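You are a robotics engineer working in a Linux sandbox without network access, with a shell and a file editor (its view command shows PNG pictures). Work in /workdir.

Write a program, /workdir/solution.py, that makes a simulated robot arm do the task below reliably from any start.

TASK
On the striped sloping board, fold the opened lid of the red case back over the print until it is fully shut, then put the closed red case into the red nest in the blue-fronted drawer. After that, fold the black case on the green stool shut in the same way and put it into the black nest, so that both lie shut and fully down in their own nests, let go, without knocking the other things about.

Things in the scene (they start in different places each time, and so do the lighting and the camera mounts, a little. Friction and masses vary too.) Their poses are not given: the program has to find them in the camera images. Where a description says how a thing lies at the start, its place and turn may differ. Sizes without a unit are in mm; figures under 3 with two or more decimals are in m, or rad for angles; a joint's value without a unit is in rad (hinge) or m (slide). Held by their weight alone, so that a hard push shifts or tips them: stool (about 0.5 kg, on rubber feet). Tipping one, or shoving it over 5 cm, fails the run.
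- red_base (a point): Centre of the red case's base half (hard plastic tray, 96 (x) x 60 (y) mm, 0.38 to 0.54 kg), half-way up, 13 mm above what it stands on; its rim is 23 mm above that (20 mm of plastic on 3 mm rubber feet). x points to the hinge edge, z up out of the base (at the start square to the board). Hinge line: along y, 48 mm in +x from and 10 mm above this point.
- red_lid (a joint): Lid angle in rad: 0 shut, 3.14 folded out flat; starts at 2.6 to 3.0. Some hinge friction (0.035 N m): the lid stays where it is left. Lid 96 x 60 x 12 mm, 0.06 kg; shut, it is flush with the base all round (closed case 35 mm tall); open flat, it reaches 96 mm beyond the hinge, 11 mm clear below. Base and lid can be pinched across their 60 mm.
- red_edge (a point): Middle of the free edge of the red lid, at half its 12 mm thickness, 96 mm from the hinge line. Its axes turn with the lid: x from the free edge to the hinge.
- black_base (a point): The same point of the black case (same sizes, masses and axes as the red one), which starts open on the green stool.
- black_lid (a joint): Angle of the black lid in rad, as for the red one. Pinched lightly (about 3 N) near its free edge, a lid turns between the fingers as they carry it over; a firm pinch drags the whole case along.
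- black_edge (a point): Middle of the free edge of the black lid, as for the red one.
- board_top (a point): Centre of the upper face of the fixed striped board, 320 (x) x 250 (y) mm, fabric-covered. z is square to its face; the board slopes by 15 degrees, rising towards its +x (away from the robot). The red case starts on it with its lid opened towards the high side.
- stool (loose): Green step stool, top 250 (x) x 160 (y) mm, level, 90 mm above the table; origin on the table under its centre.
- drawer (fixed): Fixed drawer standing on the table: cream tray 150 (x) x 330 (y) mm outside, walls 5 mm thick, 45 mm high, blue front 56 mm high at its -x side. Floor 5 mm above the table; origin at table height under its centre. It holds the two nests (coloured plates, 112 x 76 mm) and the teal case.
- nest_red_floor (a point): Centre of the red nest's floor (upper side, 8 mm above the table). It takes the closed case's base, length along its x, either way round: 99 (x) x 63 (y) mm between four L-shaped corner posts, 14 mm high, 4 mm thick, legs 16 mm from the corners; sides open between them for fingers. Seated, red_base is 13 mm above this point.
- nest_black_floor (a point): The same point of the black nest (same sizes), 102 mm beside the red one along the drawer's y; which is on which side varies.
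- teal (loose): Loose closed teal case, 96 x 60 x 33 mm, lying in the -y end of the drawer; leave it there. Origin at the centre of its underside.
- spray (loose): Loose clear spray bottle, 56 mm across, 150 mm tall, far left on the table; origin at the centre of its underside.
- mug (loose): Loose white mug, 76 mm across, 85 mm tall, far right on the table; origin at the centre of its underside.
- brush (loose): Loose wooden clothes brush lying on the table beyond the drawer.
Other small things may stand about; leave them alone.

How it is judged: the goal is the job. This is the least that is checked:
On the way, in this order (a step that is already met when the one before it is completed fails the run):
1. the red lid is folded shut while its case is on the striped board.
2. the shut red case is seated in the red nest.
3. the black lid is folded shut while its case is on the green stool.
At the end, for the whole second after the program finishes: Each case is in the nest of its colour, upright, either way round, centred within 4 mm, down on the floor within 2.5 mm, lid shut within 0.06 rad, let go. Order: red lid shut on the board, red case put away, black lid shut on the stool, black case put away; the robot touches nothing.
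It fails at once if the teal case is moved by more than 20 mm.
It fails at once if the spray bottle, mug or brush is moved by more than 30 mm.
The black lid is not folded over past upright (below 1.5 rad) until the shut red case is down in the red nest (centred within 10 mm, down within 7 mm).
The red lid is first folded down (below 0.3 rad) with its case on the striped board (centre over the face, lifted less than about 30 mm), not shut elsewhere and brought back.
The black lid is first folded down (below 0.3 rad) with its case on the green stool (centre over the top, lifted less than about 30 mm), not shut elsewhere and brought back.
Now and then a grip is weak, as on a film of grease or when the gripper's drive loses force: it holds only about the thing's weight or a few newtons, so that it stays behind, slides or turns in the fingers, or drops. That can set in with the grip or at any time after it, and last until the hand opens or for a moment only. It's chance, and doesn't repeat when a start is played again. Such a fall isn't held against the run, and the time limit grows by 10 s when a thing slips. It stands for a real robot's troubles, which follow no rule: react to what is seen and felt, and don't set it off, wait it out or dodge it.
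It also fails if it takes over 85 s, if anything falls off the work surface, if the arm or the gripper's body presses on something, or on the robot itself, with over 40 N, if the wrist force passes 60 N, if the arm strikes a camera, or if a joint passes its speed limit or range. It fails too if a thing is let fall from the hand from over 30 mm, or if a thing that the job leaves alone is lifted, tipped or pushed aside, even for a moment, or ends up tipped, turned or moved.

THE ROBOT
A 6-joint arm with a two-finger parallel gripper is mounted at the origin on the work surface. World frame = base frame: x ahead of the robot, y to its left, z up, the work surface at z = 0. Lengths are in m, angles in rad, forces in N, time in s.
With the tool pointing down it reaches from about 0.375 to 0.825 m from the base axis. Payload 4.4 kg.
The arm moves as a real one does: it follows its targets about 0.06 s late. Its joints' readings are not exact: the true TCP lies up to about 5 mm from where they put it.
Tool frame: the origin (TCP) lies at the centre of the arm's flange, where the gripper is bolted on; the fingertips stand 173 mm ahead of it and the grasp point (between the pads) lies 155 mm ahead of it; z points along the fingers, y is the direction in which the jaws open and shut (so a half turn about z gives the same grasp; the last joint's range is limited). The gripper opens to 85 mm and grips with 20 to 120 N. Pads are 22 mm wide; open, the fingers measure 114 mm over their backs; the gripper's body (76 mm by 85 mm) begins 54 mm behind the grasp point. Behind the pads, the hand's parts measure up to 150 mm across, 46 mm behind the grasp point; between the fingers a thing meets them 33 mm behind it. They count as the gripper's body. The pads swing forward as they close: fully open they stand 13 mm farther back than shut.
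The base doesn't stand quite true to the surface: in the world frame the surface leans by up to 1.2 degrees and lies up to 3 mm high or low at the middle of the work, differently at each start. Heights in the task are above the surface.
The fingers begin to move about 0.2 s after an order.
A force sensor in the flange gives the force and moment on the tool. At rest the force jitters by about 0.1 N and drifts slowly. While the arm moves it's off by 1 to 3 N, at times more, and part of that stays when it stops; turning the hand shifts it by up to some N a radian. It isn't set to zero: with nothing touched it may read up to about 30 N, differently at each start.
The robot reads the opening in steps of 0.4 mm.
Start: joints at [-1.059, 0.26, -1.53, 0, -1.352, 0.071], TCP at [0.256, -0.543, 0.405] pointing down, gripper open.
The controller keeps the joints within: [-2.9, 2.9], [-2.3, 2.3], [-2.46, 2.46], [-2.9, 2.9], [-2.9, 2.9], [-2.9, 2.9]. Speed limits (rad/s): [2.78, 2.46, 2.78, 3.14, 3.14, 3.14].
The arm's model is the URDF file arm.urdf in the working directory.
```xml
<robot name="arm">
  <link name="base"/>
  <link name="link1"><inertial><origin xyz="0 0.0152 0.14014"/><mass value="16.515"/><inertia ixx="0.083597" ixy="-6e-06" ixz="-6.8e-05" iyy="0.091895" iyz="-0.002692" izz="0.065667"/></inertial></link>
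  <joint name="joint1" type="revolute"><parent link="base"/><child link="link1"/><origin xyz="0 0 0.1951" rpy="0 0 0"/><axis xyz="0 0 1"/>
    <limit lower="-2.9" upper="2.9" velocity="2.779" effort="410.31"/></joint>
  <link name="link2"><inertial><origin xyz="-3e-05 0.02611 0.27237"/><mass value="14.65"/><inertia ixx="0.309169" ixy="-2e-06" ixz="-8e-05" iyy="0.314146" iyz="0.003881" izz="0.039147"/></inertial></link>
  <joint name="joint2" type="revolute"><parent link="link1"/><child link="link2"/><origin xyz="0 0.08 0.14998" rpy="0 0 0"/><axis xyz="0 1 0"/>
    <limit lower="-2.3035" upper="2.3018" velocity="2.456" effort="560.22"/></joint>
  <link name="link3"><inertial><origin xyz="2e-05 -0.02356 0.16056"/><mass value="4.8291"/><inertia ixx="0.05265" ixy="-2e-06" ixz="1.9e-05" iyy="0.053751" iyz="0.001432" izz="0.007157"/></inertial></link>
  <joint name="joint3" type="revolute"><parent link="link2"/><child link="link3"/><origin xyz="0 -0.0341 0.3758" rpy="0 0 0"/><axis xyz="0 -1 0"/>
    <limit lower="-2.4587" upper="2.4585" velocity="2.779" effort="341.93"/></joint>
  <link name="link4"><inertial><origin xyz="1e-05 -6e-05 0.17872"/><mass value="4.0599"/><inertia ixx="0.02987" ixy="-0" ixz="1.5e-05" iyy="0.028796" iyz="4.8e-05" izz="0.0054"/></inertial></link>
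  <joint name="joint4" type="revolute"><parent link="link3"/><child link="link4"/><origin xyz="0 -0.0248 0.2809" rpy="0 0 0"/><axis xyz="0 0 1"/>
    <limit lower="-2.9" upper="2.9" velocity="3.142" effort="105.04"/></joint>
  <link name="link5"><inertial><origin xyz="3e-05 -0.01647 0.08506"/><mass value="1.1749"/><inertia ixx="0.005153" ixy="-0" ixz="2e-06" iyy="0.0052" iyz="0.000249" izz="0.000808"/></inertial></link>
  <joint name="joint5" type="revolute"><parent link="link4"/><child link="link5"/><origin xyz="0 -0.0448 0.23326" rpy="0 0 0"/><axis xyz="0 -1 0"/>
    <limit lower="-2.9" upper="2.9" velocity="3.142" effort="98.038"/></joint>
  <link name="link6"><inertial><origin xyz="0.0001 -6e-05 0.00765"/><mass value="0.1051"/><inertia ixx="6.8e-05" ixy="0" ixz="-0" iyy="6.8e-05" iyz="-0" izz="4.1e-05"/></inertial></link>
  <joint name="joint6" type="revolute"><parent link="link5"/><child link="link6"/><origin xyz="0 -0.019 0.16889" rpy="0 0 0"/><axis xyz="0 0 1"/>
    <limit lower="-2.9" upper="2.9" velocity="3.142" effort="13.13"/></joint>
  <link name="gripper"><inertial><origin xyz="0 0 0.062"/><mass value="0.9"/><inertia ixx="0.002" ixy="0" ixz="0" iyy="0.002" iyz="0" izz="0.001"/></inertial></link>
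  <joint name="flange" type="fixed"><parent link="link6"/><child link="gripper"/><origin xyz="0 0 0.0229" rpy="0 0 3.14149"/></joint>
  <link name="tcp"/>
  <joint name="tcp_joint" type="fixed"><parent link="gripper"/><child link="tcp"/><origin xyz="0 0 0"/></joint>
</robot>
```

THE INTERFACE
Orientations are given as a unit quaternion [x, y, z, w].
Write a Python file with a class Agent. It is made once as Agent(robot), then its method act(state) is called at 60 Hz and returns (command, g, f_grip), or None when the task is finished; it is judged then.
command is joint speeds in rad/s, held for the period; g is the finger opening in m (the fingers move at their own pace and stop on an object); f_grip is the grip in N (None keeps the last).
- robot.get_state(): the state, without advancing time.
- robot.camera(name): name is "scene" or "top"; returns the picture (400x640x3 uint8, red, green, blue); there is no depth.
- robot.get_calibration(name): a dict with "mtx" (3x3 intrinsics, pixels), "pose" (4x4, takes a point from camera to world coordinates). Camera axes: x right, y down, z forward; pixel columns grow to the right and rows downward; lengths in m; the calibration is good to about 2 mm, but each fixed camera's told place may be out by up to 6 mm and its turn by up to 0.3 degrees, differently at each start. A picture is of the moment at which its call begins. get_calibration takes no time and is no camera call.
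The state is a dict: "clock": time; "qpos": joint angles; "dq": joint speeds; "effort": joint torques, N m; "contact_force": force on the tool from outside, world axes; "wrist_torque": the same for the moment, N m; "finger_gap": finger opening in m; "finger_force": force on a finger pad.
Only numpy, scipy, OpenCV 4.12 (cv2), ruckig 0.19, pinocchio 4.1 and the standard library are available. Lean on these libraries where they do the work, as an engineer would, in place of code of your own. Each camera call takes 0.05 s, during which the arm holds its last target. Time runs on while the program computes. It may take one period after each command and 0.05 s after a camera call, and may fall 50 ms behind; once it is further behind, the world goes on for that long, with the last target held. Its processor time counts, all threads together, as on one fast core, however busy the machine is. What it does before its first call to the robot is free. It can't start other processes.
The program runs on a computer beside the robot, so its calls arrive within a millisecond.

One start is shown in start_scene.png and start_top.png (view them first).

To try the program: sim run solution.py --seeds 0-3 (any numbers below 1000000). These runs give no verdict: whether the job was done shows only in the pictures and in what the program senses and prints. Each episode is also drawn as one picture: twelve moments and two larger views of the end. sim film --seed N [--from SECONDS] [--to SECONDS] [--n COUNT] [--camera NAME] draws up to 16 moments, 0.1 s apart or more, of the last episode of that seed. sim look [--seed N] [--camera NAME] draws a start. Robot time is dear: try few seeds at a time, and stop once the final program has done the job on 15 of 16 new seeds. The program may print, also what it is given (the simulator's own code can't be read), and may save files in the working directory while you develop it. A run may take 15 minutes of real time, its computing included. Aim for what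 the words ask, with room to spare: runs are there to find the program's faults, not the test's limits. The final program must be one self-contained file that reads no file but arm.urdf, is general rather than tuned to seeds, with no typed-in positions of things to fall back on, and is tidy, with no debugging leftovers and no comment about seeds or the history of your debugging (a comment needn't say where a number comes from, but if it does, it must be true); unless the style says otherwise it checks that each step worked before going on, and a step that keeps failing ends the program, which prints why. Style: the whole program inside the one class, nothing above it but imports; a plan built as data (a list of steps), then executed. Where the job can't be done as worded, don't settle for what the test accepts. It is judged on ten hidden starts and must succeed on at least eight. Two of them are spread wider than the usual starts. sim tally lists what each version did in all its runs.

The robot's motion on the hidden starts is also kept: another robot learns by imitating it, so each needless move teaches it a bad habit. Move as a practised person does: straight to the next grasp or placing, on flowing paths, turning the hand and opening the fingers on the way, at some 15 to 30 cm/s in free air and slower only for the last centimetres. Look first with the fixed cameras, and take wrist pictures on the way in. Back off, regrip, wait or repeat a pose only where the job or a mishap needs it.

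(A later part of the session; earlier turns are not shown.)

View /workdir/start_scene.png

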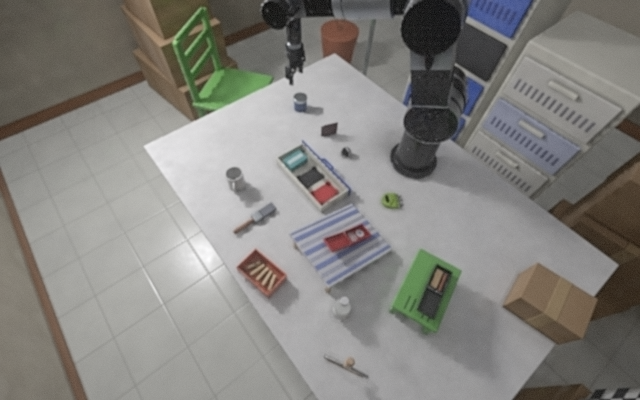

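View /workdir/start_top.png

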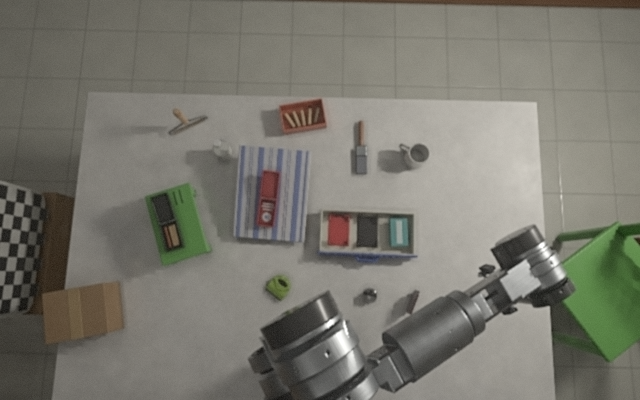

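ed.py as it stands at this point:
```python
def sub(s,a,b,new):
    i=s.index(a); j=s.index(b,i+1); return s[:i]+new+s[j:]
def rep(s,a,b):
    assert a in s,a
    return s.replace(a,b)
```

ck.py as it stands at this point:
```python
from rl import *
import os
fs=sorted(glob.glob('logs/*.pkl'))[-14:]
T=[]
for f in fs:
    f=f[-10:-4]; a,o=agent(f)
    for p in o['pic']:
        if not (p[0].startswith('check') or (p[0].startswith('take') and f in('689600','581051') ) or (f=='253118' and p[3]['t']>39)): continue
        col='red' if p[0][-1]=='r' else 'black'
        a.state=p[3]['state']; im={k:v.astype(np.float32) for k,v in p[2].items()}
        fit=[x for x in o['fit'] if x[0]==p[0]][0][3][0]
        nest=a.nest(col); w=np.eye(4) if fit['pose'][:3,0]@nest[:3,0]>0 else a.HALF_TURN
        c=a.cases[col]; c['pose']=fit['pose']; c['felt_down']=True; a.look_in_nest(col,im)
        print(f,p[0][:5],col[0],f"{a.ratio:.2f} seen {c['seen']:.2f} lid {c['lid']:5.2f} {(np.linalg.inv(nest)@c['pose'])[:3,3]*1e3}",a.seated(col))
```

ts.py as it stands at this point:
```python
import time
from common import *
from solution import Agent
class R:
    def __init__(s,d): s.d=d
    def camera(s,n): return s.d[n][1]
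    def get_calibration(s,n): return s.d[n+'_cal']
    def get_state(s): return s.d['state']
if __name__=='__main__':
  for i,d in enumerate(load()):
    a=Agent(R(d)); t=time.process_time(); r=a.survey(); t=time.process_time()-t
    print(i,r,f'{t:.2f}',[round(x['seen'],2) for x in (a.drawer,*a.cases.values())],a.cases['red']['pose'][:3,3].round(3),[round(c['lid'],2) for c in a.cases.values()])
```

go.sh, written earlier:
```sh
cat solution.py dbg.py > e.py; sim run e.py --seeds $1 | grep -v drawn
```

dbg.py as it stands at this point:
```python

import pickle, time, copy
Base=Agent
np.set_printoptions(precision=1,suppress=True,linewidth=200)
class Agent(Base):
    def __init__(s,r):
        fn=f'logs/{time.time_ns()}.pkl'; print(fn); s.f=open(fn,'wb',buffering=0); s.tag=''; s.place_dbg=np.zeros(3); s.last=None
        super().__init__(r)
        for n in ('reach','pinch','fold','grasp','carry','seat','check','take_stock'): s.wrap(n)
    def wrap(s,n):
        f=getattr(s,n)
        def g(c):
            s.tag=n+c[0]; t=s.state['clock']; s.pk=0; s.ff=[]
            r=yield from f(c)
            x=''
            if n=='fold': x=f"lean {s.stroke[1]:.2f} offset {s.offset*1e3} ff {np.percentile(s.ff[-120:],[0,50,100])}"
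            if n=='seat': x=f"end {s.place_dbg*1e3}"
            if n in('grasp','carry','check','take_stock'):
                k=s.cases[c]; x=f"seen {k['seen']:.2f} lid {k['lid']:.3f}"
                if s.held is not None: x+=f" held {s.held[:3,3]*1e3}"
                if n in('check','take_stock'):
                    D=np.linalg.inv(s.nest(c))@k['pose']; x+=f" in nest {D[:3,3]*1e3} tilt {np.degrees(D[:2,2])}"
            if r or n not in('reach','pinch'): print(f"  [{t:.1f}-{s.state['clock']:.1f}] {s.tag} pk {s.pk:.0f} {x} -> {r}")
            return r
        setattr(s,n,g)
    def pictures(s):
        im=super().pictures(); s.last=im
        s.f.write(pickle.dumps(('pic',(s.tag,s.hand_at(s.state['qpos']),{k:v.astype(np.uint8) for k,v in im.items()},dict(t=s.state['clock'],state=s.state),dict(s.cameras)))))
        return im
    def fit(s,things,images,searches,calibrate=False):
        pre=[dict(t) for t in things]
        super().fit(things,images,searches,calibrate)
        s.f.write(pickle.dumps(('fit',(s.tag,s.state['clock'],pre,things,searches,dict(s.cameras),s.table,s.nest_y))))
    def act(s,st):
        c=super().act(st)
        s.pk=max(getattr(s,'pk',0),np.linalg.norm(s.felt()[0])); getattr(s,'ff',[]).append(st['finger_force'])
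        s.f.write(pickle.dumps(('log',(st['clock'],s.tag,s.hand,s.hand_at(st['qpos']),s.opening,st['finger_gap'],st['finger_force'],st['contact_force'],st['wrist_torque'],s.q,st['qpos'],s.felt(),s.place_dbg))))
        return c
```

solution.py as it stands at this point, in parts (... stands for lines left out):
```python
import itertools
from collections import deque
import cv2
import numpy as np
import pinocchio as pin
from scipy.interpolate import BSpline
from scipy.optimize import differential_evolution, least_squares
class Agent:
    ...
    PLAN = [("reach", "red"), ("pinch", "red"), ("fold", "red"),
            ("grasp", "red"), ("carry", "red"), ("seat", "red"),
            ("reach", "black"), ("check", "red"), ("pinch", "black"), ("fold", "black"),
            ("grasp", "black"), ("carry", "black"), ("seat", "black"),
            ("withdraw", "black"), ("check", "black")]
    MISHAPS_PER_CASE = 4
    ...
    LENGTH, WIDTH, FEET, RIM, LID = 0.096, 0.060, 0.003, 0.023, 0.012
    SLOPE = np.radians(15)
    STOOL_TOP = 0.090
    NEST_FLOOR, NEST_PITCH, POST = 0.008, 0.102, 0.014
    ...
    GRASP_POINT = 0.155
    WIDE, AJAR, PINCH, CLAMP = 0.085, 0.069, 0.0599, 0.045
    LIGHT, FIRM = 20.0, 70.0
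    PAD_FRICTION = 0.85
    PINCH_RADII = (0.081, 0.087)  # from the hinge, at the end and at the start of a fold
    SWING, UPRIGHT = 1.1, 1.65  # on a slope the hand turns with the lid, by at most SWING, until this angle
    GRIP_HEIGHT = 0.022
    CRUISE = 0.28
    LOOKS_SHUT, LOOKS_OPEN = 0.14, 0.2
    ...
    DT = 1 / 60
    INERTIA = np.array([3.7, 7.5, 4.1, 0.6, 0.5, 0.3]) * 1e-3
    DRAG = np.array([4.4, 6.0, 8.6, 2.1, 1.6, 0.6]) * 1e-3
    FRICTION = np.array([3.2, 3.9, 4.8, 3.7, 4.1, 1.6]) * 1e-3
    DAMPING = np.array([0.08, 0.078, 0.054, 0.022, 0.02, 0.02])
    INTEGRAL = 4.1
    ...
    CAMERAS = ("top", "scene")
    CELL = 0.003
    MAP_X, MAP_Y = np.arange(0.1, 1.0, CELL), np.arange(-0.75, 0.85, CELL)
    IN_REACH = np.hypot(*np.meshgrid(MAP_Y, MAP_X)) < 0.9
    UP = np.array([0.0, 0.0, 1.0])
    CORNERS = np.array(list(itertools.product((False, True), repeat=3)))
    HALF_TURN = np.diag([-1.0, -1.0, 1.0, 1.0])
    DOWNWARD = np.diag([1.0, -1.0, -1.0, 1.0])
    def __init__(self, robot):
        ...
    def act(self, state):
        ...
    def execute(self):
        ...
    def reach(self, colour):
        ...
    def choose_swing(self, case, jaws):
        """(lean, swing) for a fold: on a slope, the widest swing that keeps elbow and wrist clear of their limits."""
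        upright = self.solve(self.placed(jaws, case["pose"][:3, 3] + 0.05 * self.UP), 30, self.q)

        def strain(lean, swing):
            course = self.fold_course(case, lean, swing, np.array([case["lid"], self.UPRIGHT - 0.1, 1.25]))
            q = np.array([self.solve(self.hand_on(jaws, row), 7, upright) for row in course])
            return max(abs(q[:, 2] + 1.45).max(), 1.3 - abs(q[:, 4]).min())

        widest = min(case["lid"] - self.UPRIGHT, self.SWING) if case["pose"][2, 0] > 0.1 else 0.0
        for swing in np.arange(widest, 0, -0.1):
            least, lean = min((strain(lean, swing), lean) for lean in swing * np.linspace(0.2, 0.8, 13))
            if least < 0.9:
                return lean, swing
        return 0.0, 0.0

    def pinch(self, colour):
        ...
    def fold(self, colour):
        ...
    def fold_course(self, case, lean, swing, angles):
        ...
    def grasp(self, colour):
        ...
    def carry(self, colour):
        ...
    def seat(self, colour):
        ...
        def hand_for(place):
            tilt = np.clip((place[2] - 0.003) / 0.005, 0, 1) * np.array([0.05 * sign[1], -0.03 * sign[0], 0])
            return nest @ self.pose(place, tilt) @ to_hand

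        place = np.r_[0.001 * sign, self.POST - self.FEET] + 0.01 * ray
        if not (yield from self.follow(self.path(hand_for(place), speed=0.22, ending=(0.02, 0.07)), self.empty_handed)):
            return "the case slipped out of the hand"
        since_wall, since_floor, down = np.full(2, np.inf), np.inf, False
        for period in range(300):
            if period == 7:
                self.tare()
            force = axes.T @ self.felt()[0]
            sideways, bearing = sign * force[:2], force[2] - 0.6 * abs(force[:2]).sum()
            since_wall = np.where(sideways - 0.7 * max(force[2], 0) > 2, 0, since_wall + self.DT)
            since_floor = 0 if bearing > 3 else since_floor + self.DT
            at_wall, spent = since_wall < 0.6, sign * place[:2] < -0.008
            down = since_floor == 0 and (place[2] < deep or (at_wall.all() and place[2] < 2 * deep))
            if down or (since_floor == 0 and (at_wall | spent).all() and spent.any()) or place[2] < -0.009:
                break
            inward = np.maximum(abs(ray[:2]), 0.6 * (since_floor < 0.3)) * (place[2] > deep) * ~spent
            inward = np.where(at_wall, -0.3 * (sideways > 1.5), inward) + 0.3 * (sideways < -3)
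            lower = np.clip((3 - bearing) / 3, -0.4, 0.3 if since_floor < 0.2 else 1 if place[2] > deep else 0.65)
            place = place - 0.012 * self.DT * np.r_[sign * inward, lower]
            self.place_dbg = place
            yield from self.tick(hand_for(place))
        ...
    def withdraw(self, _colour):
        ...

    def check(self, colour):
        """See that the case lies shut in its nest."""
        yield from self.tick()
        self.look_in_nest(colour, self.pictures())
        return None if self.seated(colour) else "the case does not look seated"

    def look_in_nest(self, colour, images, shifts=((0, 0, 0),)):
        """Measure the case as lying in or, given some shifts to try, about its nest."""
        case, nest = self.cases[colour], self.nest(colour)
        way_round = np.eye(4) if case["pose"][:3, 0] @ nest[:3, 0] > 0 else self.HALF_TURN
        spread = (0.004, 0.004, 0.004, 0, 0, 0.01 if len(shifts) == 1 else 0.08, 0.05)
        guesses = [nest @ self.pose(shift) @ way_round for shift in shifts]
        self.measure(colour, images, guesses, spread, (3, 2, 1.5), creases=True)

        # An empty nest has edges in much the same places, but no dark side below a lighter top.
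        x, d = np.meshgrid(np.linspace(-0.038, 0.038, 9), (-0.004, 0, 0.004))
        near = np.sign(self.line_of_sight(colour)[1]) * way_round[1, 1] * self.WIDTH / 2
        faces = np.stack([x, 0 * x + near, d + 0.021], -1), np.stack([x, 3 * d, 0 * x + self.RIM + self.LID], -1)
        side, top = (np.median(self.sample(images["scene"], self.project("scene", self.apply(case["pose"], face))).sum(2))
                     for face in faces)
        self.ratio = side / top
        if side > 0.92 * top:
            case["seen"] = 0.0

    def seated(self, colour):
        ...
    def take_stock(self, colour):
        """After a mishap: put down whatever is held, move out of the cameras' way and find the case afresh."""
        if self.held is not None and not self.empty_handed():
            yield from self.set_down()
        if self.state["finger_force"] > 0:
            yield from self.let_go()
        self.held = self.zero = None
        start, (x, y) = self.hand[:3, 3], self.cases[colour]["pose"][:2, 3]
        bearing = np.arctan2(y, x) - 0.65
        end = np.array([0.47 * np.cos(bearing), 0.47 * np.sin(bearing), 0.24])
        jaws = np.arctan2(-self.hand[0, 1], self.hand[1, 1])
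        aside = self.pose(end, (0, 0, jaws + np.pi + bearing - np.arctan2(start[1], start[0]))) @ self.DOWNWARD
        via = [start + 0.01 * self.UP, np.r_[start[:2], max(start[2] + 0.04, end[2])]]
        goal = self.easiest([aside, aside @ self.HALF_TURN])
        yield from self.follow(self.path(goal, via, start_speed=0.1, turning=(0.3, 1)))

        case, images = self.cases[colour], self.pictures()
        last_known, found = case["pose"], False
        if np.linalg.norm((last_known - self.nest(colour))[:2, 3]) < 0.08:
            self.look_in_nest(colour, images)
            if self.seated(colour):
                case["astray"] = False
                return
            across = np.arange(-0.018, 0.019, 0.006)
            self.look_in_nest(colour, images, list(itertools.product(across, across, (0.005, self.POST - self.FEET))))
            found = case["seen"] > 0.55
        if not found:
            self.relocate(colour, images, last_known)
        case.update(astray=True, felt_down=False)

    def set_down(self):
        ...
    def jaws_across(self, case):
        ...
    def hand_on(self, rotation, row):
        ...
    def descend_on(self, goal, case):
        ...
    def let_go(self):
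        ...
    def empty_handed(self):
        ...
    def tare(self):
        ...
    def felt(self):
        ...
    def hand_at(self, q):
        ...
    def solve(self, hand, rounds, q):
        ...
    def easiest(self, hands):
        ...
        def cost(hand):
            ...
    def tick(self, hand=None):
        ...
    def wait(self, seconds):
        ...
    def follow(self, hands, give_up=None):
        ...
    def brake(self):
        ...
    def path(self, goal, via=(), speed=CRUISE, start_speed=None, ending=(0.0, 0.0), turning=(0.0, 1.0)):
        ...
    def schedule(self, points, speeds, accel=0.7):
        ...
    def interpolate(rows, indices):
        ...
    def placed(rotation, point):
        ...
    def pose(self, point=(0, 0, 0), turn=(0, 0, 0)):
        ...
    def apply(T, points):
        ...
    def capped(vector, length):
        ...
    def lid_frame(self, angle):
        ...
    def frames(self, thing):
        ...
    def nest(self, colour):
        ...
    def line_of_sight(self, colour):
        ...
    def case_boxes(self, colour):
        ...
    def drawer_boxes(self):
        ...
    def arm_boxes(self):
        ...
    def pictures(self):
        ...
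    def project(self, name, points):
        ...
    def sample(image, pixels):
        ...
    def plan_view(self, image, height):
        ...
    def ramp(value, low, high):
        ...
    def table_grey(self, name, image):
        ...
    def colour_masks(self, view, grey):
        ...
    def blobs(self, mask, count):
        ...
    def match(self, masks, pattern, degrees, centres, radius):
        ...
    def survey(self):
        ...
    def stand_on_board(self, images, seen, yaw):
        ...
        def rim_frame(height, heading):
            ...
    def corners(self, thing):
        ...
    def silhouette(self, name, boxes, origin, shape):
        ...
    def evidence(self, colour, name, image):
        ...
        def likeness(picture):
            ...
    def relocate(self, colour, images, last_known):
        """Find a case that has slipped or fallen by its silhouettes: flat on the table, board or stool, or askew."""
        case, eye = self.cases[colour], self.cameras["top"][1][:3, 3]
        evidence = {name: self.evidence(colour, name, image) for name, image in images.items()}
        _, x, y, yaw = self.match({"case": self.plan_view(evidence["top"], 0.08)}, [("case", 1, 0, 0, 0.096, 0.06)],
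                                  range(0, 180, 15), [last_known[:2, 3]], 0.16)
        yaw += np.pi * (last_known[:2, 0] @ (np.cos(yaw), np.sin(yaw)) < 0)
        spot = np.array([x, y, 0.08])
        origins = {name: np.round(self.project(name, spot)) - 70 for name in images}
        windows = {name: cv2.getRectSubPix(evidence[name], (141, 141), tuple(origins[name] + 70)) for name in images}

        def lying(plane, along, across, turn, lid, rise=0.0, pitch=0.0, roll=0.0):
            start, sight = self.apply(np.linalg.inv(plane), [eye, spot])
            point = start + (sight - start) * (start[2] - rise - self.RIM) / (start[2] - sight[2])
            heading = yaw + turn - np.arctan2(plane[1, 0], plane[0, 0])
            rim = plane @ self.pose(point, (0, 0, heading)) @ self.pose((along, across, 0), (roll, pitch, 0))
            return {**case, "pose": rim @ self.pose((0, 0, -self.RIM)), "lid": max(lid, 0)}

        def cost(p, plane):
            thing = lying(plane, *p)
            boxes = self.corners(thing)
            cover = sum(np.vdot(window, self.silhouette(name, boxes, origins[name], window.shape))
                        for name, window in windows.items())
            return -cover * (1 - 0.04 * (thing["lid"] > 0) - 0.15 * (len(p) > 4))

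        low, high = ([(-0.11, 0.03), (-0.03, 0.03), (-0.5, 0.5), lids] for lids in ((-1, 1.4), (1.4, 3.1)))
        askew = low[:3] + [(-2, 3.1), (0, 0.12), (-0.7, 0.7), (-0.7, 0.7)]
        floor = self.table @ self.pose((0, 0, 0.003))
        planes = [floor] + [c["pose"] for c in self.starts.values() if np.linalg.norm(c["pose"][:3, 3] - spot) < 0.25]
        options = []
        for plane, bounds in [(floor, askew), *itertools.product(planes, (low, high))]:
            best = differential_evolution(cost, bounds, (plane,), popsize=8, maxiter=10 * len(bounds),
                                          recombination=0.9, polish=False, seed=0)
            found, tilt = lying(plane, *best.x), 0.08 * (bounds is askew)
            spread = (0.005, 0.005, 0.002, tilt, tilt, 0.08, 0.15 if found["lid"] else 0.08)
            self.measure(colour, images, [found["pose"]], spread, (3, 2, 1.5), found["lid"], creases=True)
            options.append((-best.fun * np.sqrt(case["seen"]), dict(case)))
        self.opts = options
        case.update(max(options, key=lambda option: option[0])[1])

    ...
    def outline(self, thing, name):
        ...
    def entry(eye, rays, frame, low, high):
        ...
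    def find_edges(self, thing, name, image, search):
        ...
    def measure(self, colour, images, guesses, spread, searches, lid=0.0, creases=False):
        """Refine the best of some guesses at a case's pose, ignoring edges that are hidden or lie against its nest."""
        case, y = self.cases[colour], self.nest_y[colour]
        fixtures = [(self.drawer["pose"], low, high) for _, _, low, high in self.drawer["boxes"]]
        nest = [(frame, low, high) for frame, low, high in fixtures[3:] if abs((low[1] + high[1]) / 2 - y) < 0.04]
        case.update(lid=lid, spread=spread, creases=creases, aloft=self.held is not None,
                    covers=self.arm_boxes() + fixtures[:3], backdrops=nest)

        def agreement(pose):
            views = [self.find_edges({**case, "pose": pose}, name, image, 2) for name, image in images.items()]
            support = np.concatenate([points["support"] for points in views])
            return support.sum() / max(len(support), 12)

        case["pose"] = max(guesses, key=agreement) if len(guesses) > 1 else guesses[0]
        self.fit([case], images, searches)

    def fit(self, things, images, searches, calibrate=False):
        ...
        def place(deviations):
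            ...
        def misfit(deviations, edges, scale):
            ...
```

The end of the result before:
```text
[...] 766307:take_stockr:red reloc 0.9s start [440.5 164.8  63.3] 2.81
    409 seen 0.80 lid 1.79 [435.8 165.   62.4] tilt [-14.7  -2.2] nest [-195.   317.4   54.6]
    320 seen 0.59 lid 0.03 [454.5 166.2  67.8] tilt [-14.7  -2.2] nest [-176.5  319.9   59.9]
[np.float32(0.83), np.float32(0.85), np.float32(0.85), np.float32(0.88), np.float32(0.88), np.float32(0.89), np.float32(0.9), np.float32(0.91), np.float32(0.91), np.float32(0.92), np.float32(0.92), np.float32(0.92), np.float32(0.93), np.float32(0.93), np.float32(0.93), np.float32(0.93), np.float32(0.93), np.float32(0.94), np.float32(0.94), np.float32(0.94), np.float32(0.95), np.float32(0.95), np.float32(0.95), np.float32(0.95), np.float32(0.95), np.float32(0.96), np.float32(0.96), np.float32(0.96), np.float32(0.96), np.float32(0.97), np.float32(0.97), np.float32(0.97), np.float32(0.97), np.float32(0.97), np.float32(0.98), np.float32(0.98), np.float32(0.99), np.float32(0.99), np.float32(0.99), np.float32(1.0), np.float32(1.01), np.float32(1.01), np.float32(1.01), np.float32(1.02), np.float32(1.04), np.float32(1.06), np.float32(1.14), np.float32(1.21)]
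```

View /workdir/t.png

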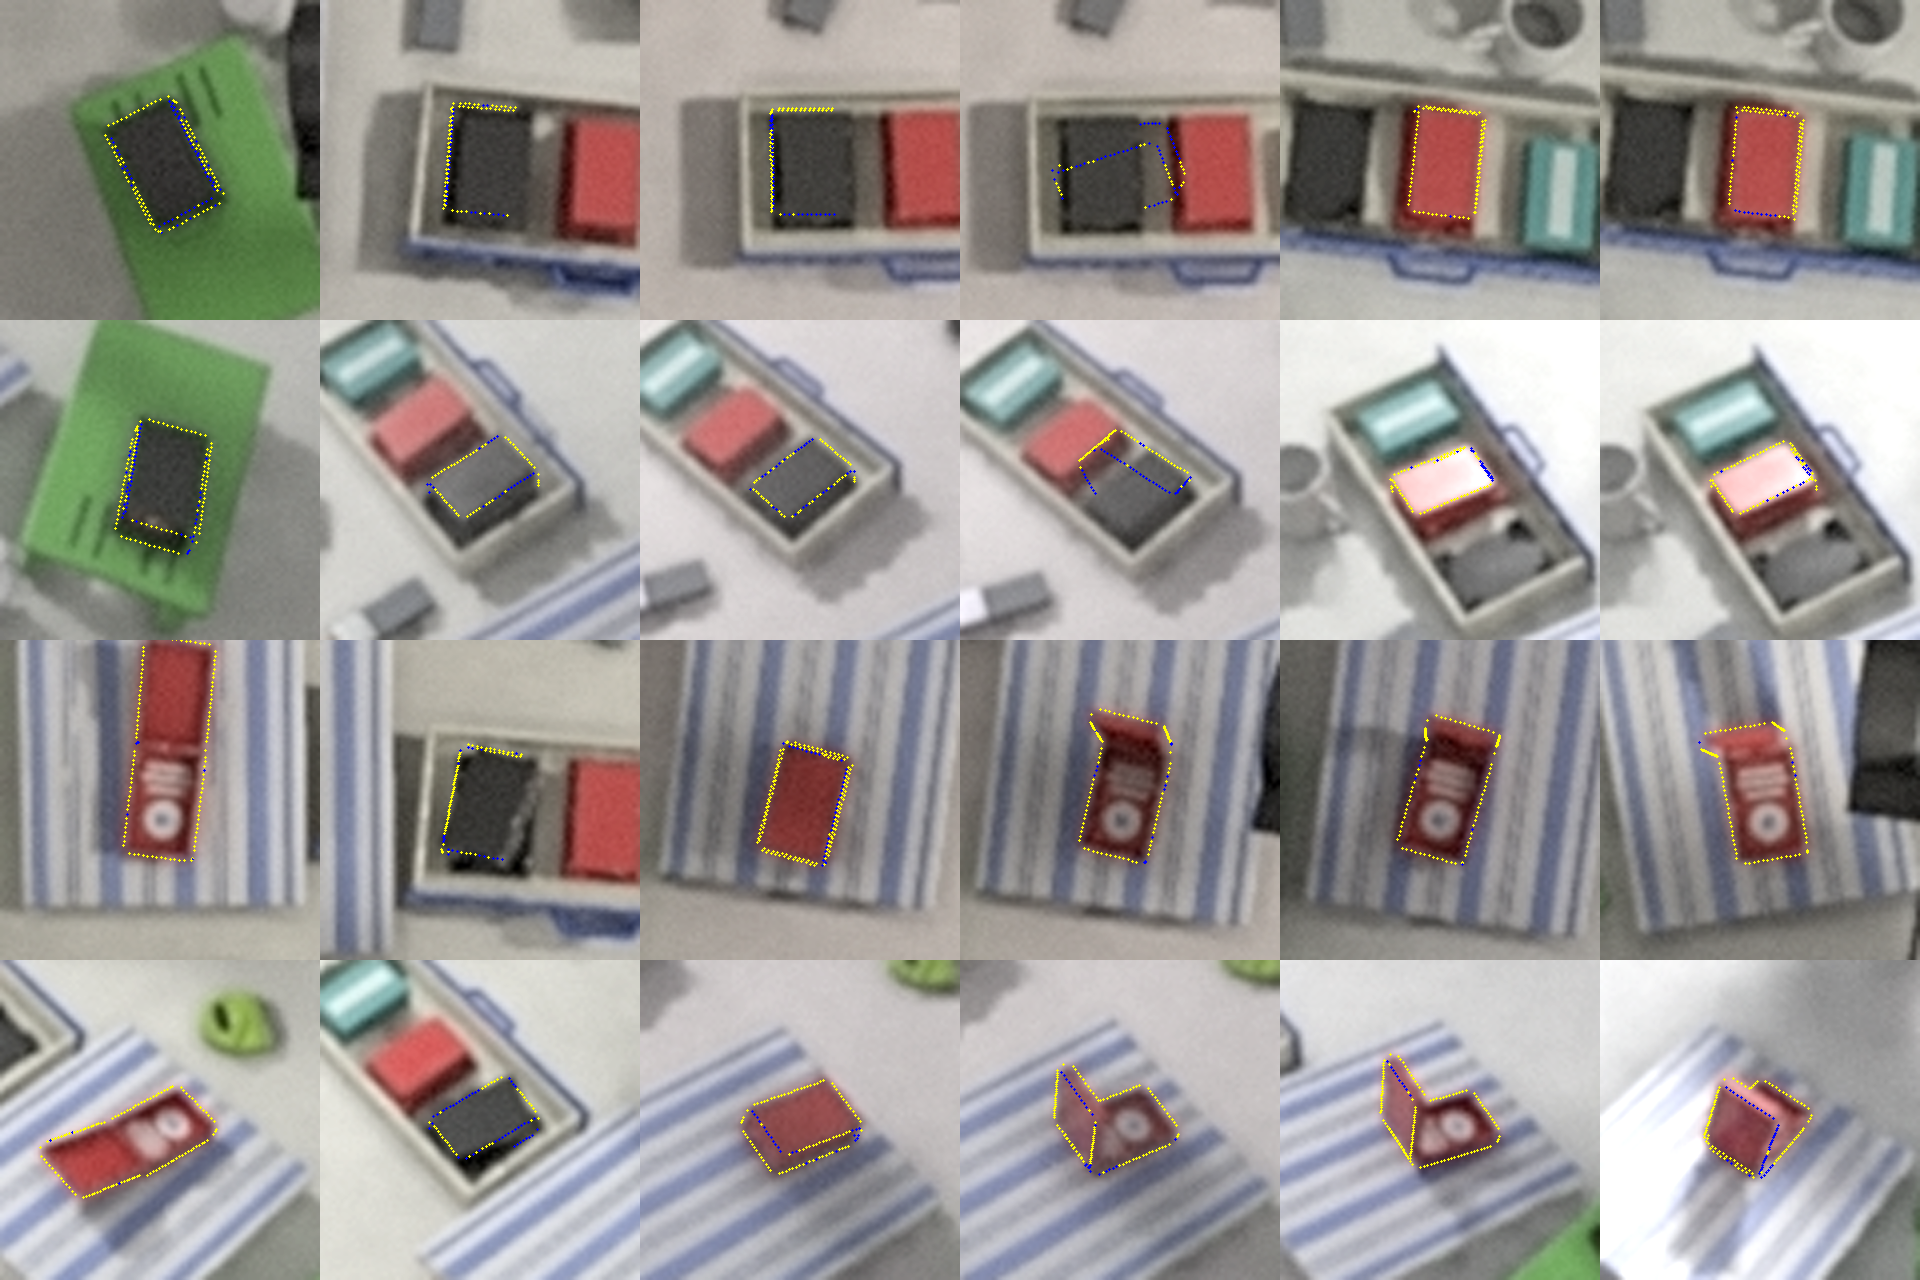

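```bash
cd /workdir && cat > p5.py <<'E'
from ed import *
s=open('solution.py').read()
s=sub(s,'''        side, top = (np.median''','''            case["seen"] = 0.0''','''        pixels = [self.project("scene", self.apply(case["pose"], face)) for face in faces]
        side, top = (np.median(self.sample(images["scene"], p).sum(2) / self.sample(self.background["scene"], p).sum(2))
                     for p in pixels)
        self.ratio = side / top
        if side > 0.94 * top:
''')
s=rep(s,'support.sum() / max(len(support), 12)','support.sum() / (1 if creases else max(len(support), 12))')
open('solution.py','w').write(s)
E
python p5.py; python ck.py | cut -c1-20 | tr '\n' ' '; python rl2.py 253118:take_stockb:black  581051:take_stockb:black 689600:take_stockr:red   377776:take_stockb:black
```

```text
963946 check r 0.47  963946 check b 0.22  377776 check r 0.56  753170 check r 0.59  753170 check b 0.75  818313 check r 0.55  818313 check b 0.55  581051 check r 0.63  581051 check b 0.75  581051 take_ b 0.78  581051 check r 0.58  581051 take_ b 0.78  885604 check r 0.63  885604 check b 0.82  689600 check r 0.42  689600 take_ r 0.41  689600 check r 0.37  689600 take_ r 0.39  689600 check r 0.40  689600 check b 0.48  530262 check r 0.66  530262 check b 0.85  253118 check r 0.48  253118 take_ b 0.85  253118:take_stockb:black reloc 1.0s start [478.5 343.4  89.1] 2.86
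    347 seen 0.67 lid 0.07 [477.  346.1  92.5] tilt [-0.1 -0.1] nest [-126.9  552.6   85.4]
    299 seen 0.59 lid 0.10 [480.2 349.5 101.7] tilt [-16.  -15.9] nest [-124.   556.4   94.7]
253118:take_stockb:black posts 0.62 0.5s start [478.5 343.4  89.1] 2.86
    0 seen 0.69 lid 0.03 [ 547.1 -207.5   28.1] tilt [-0.1 -0.1] nest [-2.2  8.7 21.5]
581051:take_stockb:black posts 0.71 0.8s start [379.4 437.5  87.8] 2.71
    0 seen 0.60 lid -0.02 [ 518.  -171.6   15.8] tilt [-0.1  0.2] nest [2.6 8.6 7.9]
581051:take_stockb:black reloc 1.4s start [379.4 437.5  87.8] 2.71
    31 seen 0.42 lid 0.54 [ 535.5 -209.    22.8] tilt [-36.8  29.9] nest [ 18.9 -29.4  14.8]
    23 seen 0.23 lid -0.01 [ 523.2 -187.4    1.9] tilt [-0.1  0.2] nest [ 7.3 -7.3 -6. ]
689600:take_stockr:red posts 0.46 0.8s start [533.6  22.2  57.9] 2.78
    0 seen 0.89 lid -0.11 [ 598.6 -340.1   11.6] tilt [ 0.2 -0.5] nest [ 4.1 -0.6  7.7]
689600:take_stockr:red posts 0.38 0.6s start [533.6  22.2  57.9] 2.78
    0 seen 0.84 lid -0.01 [ 593.6 -338.4   10.6] tilt [ 0.2 -0.5] nest [-1.1  0.4  6.6]
377776:take_stockb:black posts 0.44 0.8s start [406.3 435.   85.6] 2.9
    0 seen 0.61 lid 0.03 [479.9 -60.   17.4] tilt [-0.4  0.3] nest [ 6.2  9.2 11. ]
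```

```bash
cd /workdir && cat > p6.py <<'E'
from ed import *
s=open('solution.py').read()
s=sub(s,'''        def agreement(pose):''','''        self.fit([case], images, searches)''','''        def support(pose, pictures):
            return np.concatenate([self.find_edges({**case, "pose": pose}, name, image, 2)["support"]
                                   for name, image in pictures.items()])

        def agreement(pose):
            now = support(pose, images)
            if creases:  # edges that were there from the start are not the case's
                return np.maximum(now - support(pose, self.background), 0).sum()
            return now.sum() / max(len(now), 12)

        case["pose"] = max(guesses, key=agreement) if len(guesses) > 1 else guesses[0]
''')
open('solution.py','w').write(s)
E
python p6.py;  python rl2.py 253118:take_stockb:black  581051:take_stockb:black 689600:take_stockr:red   377776:take_stockb:black 818313:checkb:black 530262:checkr:red
```

```text
253118:take_stockb:black reloc 1.1s start [478.5 343.4  89.1] 2.86
    347 seen 0.67 lid 0.07 [477.  346.1  92.5] tilt [-0.1 -0.1] nest [-126.9  552.6   85.4]
    299 seen 0.59 lid 0.10 [480.2 349.5 101.7] tilt [-16.  -15.9] nest [-124.   556.4   94.7]
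253118:take_stockb:black posts 0.88 1.2s start [478.5 343.4  89.1] 2.86
    0 seen 0.74 lid -0.10 [ 539.5 -219.7   18.5] tilt [-0.1 -0.1] nest [-8.6 -4.2 11.8]
581051:take_stockb:black posts 0.71 1.5s start [379.4 437.5  87.8] 2.71
    0 seen 0.60 lid -0.02 [ 518.  -171.6   15.8] tilt [-0.1  0.2] nest [2.6 8.6 7.9]
581051:take_stockb:black posts 0.92 1.3s start [379.4 437.5  87.8] 2.71
    0 seen 0.62 lid -0.04 [ 517.3 -188.1   11.2] tilt [-0.1  0.2] nest [ 1.4 -7.9  3.3]
689600:take_stockr:red posts 0.50 1.6s start [533.6  22.2  57.9] 2.78
    0 seen 0.85 lid -0.11 [ 598.5 -339.9   13. ] tilt [ 0.2 -0.5] nest [ 3.9 -0.4  9.1]
689600:take_stockr:red posts 0.37 1.3s start [533.6  22.2  57.9] 2.78
    0 seen 0.86 lid -0.02 [ 593.  -338.7   10.1] tilt [ 0.2 -0.5] nest [-1.6  0.1  6.2]
377776:take_stockb:black posts 0.72 1.5s start [406.3 435.   85.6] 2.9
    0 seen 0.56 lid 0.00 [479.2 -66.6  14.8] tilt [-0.4  0.3] nest [5.7 2.6 8.4]
818313:checkb:black posts 0.55 1.4s start [406.3 435.   85.6] 2.9
    0 seen 0.96 lid -0.00 [473.7 -68.7   6.5] tilt [-0.4  0.3] nest [0.2 0.4 0.1]
530262:checkr:red posts 0.69 1.7s start [572.   23.   64.1] 2.83
    0 seen 0.98 lid -0.03 [ 431.6 -219.3   12.5] tilt [-0.2  0.5] nest [ 4.4 -0.8  3.7]
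```

```bash
cd /workdir && cat > p7.py <<'E'
from ed import *
s=open('solution.py').read()
s=sub(s,'''        def support(pose, pictures):''','''        case["pose"] = max(guesses''','''        def agreement(pose):
            views = [self.find_edges({**case, "pose": pose}, name, image, 2) for name, image in images.items()]
            support = np.concatenate([points["support"] for points in views])
            return support.sum() / max(len(support), 12)

''')
s=sub(s,'    def look_in_nest','        # An empty nest','''    def look_in_nest(self, colour, images, shift=(0, 0, 0), yaw_spread=0.01):
        """Measure the case as lying in its nest, or at some shift from there."""
        case, nest = self.cases[colour], self.nest(colour)
        way_round = np.eye(4) if case["pose"][:3, 0] @ nest[:3, 0] > 0 else self.HALF_TURN
        spread = (0.004, 0.004, 0.004, 0, 0, yaw_spread, 0.05)
        self.measure(colour, images, [nest @ self.pose(shift) @ way_round], spread, (3, 2, 1.5), creases=True)

''')
s=sub(s,'''        last_known, found = case''','''        case.update(astray=True''','''        last_known = case["pose"]
        x, y, _ = self.apply(np.linalg.inv(self.nest(colour)), last_known[:3, 3])
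        by_nest = np.hypot(x, y) < 0.04
        if by_nest:
            self.look_in_nest(colour, images)
            if self.seated(colour):
                case["astray"] = False
                return
            self.look_in_nest(colour, images, (x, y, 0.008), 0.08)
        if not by_nest or case["seen"] < 0.5:
            self.relocate(colour, images, last_known)
''')
s=rep(s,"        self.ratio = side / top\n","")
s=rep(s,"        self.opts = options\n","")
open('solution.py','w').write(s)
d=open('dbg.py').read()
d=rep(d,'f"lean {s.stroke[1]:.2f}','f"lean {s.stroke[1]:.2f}/{s.stroke[2]:.2f}')
d=rep(d,"""        c=super().act(st)
""","""        c=super().act(st)
        if s.tag[:4]=='seat' and s.program.gi_yieldfrom is not None:
            fr=getattr(s.program.gi_yieldfrom.gi_yieldfrom,'gi_frame',None)
            if fr is not None and 'place' in fr.f_locals: s.place_dbg=fr.f_locals['place']
""")
open('dbg.py','w').write(d)
s=open('solution.py').read(); s=rep(s,"            self.place_dbg = place\n",""); open('solution.py','w').write(s)
E
python p7.py; cat > lt.py <<'E'
from ts import *
np.set_printoptions(precision=2,suppress=True,linewidth=200)
for i,d in enumerate(load()):
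    a=Agent(R(d)); a.survey(); c=a.cases['red']; jaws=a.jaws_across(c)
    t=time.process_time(); lean,swing=a.choose_swing(c,jaws); t=time.process_time()-t
    q=a.q; Q=[]
    for row in a.fold_course(c,lean,swing,np.linspace(c['lid'],0,30)):
        q=a.solve(a.hand_on(jaws,row),20,q); Q.append(q)
    Q=np.array(Q); print(i,f"{t:.2f} {lean:.2f} {swing:.2f} [{Q[:,2].min():.2f} {Q[:,2].max():.2f} {abs(Q[:,4]).min():.2f}]")
E
python lt.py
```

```text
0 0.04 0.88 1.10 [-2.27 -0.61 0.99]
1 0.05 0.83 1.10 [-2.24 -0.63 0.90]
2 0.03 0.76 1.09 [-2.24 -0.73 0.83]
3 0.03 0.88 1.10 [-2.23 -0.64 0.94]
4 0.03 0.53 1.07 [-2.21 -0.71 0.67]
5 0.03 0.61 1.10 [-2.30 -0.61 0.60]
6 0.05 0.61 1.10 [-2.35 -0.63 0.72]
7 0.11 0.32 0.90 [-2.25 -0.60 0.47]
8 0.05 0.60 1.10 [-2.27 -0.59 0.61]
9 0.05 0.66 1.10 [-2.34 -0.56 0.71]
10 0.05 0.55 1.10 [-2.32 -0.55 0.56]
11 0.05 0.88 1.10 [-2.30 -0.77 0.96]
12 0.03 0.66 1.10 [-2.24 -0.69 0.77]
13 0.05 0.55 1.10 [-2.26 -0.60 0.66]
14 0.05 0.85 1.06 [-2.29 -0.95 0.97]
15 0.03 0.39 0.96 [-2.20 -0.62 0.47]
16 0.05 0.76 1.08 [-2.16 -0.70 0.87]
17 0.05 0.61 1.10 [-2.27 -0.66 0.61]
18 0.04 0.66 1.10 [-2.33 -0.66 0.72]
19 0.05 0.64 0.98 [-2.16 -0.75 0.82]
20 0.03 0.61 1.10 [-2.27 -0.67 0.63]
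21 0.05 0.61 1.10 [-2.20 -0.74 0.79]
22 0.08 0.45 1.00 [-2.33 -0.57 0.53]
23 0.05 0.83 1.10 [-2.23 -0.64 0.93]
```

```bash
cd /workdir && cat > p8.py <<'E'
from ed import *
s=open('solution.py').read()
s=sub(s,'''        for swing in np.arange(widest''','''        return 0.0, 0.0''','''        for swing in np.arange(widest, 0, -0.1):
            for lean in swing * np.array(sorted(np.linspace(0.2, 0.8, 13), key=lambda share: abs(share - 0.55))):
                if strain(lean, swing) < 0.9:
                    return lean, swing
''')
open('solution.py','w').write(s)
E
python p8.py; python lt.py | tr '\n' ';'; sh go.sh 7-10
```

```text
0 0.02 0.83 1.10 [-2.32 -0.69 0.94];1 0.02 0.72 1.10 [-2.34 -0.80 0.79];2 0.02 0.65 1.09 [-2.34 -0.88 0.72];3 0.03 0.77 1.10 [-2.33 -0.78 0.86];4 0.00 0.59 1.07 [-2.16 -0.61 0.71];5 0.00 0.61 1.10 [-2.30 -0.61 0.60];6 0.00 0.61 1.10 [-2.35 -0.63 0.72];7 0.09 0.32 0.90 [-2.25 -0.60 0.47];8 0.00 0.60 1.10 [-2.27 -0.59 0.61];9 0.02 0.66 1.10 [-2.34 -0.56 0.71];10 0.00 0.55 1.10 [-2.32 -0.55 0.56];11 0.03 0.83 1.10 [-2.35 -0.84 0.92];12 0.00 0.61 1.10 [-2.29 -0.78 0.73];13 0.00 0.55 1.10 [-2.26 -0.60 0.66];14 0.03 0.80 1.06 [-2.33 -1.01 0.94];15 0.02 0.39 0.96 [-2.20 -0.62 0.47];16 0.01 0.59 1.08 [-2.31 -0.92 0.74];17 0.01 0.61 1.10 [-2.27 -0.66 0.61];18 0.02 0.66 1.10 [-2.33 -0.66 0.72];19 0.00 0.54 0.98 [-2.25 -0.90 0.73];20 0.00 0.61 1.10 [-2.27 -0.67 0.63];21 0.00 0.61 1.10 [-2.20 -0.74 0.79];22 0.05 0.45 1.00 [-2.33 -0.57 0.53];23 0.02 0.72 1.10 [-2.32 -0.79 0.85];seed 7: ran (33.07 s, 0.42 s of it while the program computed)
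  peaks (forces smoothed over 0.04 s; joint_speed as a share of its limit): {'wrist_N': 37.66, 'joint_speed': 0.52}
  printed:
    logs/1799222524738686433.pkl
      [5.0-9.2] foldr pk 15 lean 0.61/1.10 offset [-0.2 -2.3 -0. ] ff [4.3 5.5 8. ] -> None
      [9.2-10.1] graspr pk 9 seen 0.91 lid -0.046 held [ 4.9 -1.5 21.4] -> None
      [10.1-12.4] carryr pk 0 seen 0.90 lid 0.000 held [ 7.  -2.9 21.4] -> None
      [12.4-15.7] seatr pk 19 end [-2.9 -0.9  2.6] -> None
      [19.8-19.8] checkr pk 1 seen 0.97 lid 0.050 in nest [-0.4 -1.7  1.6] tilt [-0.  0.] -> None
      [20.5-23.5] foldb pk 33 lean 0.00/0.00 offset [ 1.2 -4.6 -0. ] ff [ 3.2  5.5 16.3] -> None
      [23.5-24.5] graspb pk 36 seen 0.84 lid -0.098 held [-0.5 -7.1 24.2] -> None
      [24.5-27.5] carryb pk 0 seen 0.50 lid 0.000 held [-4.3 -3.4 23. ] -> None
      [27.5-30.6] seatb pk 9 end [-1.3 -2.5  2.9] -> None
      [31.6-31.7] checkb pk 0 seen 0.58 lid 0.060 in nest [-1.2 -6.6 -0.8] tilt [-0.  0.] -> None
    Both cases lie shut in their nests.
seed 8: ran (34.67 s, 0.65 s of it while the program computed)
  peaks (forces smoothed over 0.04 s; joint_speed as a share of its limit): {'wrist_N': 23.67, 'joint_speed': 0.54}
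  printed:
    logs/1799222524848580255.pkl
      [5.3-9.7] foldr pk 13 lean 0.32/0.90 offset [-0.   1.2  0. ] ff [3.  3.7 5.8] -> None
      [9.7-10.6] graspr pk 13 seen 0.89 lid -0.050 held [ 6.3  1.4 20.9] -> None
      [10.6-12.6] carryr pk 0 seen 0.89 lid 0.000 held [ 9.7  2.3 19.4] -> None
      [12.6-16.2] seatr pk 21 end [ 1.3 -2.8 -1.1] -> None
      [19.7-19.7] checkr pk 1 seen 0.96 lid 0.030 in nest [ 0.7 -0.9 -2. ] tilt [-0. -0.] -> None
      [20.5-23.9] foldb pk 14 lean 0.00/0.00 offset [-2.3  0.9  0. ] ff [ 5.6  7.  11.1] -> None
      [23.9-24.9] graspb pk 16 seen 0.74 lid 0.073 held [-1.   2.3 24. ] -> None
      [24.9-28.3] carryb pk 0 seen 0.79 lid 0.000 held [-2.9  2.8 23.4] -> None
      [28.3-32.2] seatb pk 11 end [-2.8 -2.8 -4.1] -> None
      [33.2-33.3] checkb pk 0 seen 0.74 lid -0.011 in nest [0.2 0.  0.1] tilt [-0. -0.] -> None
    Both cases lie shut in their nests.
seed 9: ran (35.4 s, 0.4 s of it while the program computed)
  peaks (forces smoothed over 0.04 s; joint_speed as a share of its limit): {'wrist_N': 24.81, 'joint_speed': 0.5}
  printed:
    logs/1799222524954771491.pkl
      [5.4-9.7] foldr pk 15 lean 0.66/1.10 offset [ 1.4 -5.6  0.3] ff [3.7 4.7 8.2] -> None
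      [9.7-10.6] graspr pk 14 seen 0.72 lid -0.022 held [15.5 -4.3 18.7] -> None
      [10.6-12.9] carryr pk 0 seen 0.70 lid 0.000 held [18.5 -4.4 18.1] -> None
      [12.9-16.8] seatr pk 20 end [-0.8 -2.2 -2.8] -> None
      [20.9-20.9] checkr pk 1 seen 0.96 lid 0.004 in nest [ 1.9 -0.2 -4. ] tilt [ 0. -0.] -> None
      [21.6-24.9] foldb pk 22 lean 0.00/0.00 offset [-0.6 -6.7  0.3] ff [ 4.5  7.9 16.8] -> None
      [24.9-25.9] graspb pk 23 seen 0.77 lid 0.045 held [ 4.3  1.8 23.8] -> None
      [25.9-29.1] carryb pk 0 seen 0.58 lid 0.000 held [-2.  -3.7 22.6] -> None
      [29.1-33.0] seatb pk 11 end [ 0.3 -2.5 -0.5] -> None
      [34.0-34.0] checkb pk 0 seen 0.72 lid -0.005 in nest [-2.5 -4.8 -8.5] tilt [ 0. -0.] -> None
    Both cases lie shut in their nests.
seed 10: ran (43.52 s, 0.87 s of it while the program computed)
  peaks (forces smoothed over 0.04 s; joint_speed as a share of its limit): {'wrist_N': 55.07, 'joint_speed': 0.52}
  printed:
    logs/1799222524650732102.pkl
      [5.2-9.6] foldr pk 8 lean 0.55/1.10 offset [ 0.1 -3.7  0.1] ff [3.8 4.1 5.2] -> None
      [9.6-10.5] graspr pk 7 seen 0.44 lid -0.086 -> the case does not look shut
    10.5 s, grasp red: the case does not look shut
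      [10.5-13.2] take_stockr pk 0 seen 0.79 lid -0.001 in nest [ 55.  339.3  56.1] tilt [-14.5   3.3] -> None
      [13.2-19.1] pinchr pk 55 seen 0.99 lid -0.023 held [ 3.5 -4.9 23.4] -> None
      [19.1-21.3] carryr pk 0 seen 0.96 lid 0.000 held [ 8.6 -5.9 26.3] -> None
      [21.3-24.6] seatr pk 11 end [-2.5  0.1  1.8] -> None
      [28.8-28.8] checkr pk 1 seen 0.98 lid 0.065 in nest [-0.2 -1.7 -2.2] tilt [0. 0.] -> None
      [29.5-32.9] foldb pk 10 lean 0.00/0.00 offset [ 0.1 -4.4  0.1] ff [3.2 4.4 8.5] -> None
      [32.9-33.9] graspb pk 12 seen 0.73 lid -0.006 held [-0.  -3.2 23.9] -> None
      [33.9-37.1] carryb pk 0 seen 0.73 lid 0.000 held [-4.7 -4.3 22.6] -> None
      [37.1-41.1] seatb pk 14 end [-1.2 -1.1 -3.1] -> None
      [42.1-42.1] checkb pk 0 seen 0.71 lid -0.012 in nest [-0.8 -1.5 -1.9] tilt [0. 0.] -> None
    Both cases lie shut in their nests.
4 run
```

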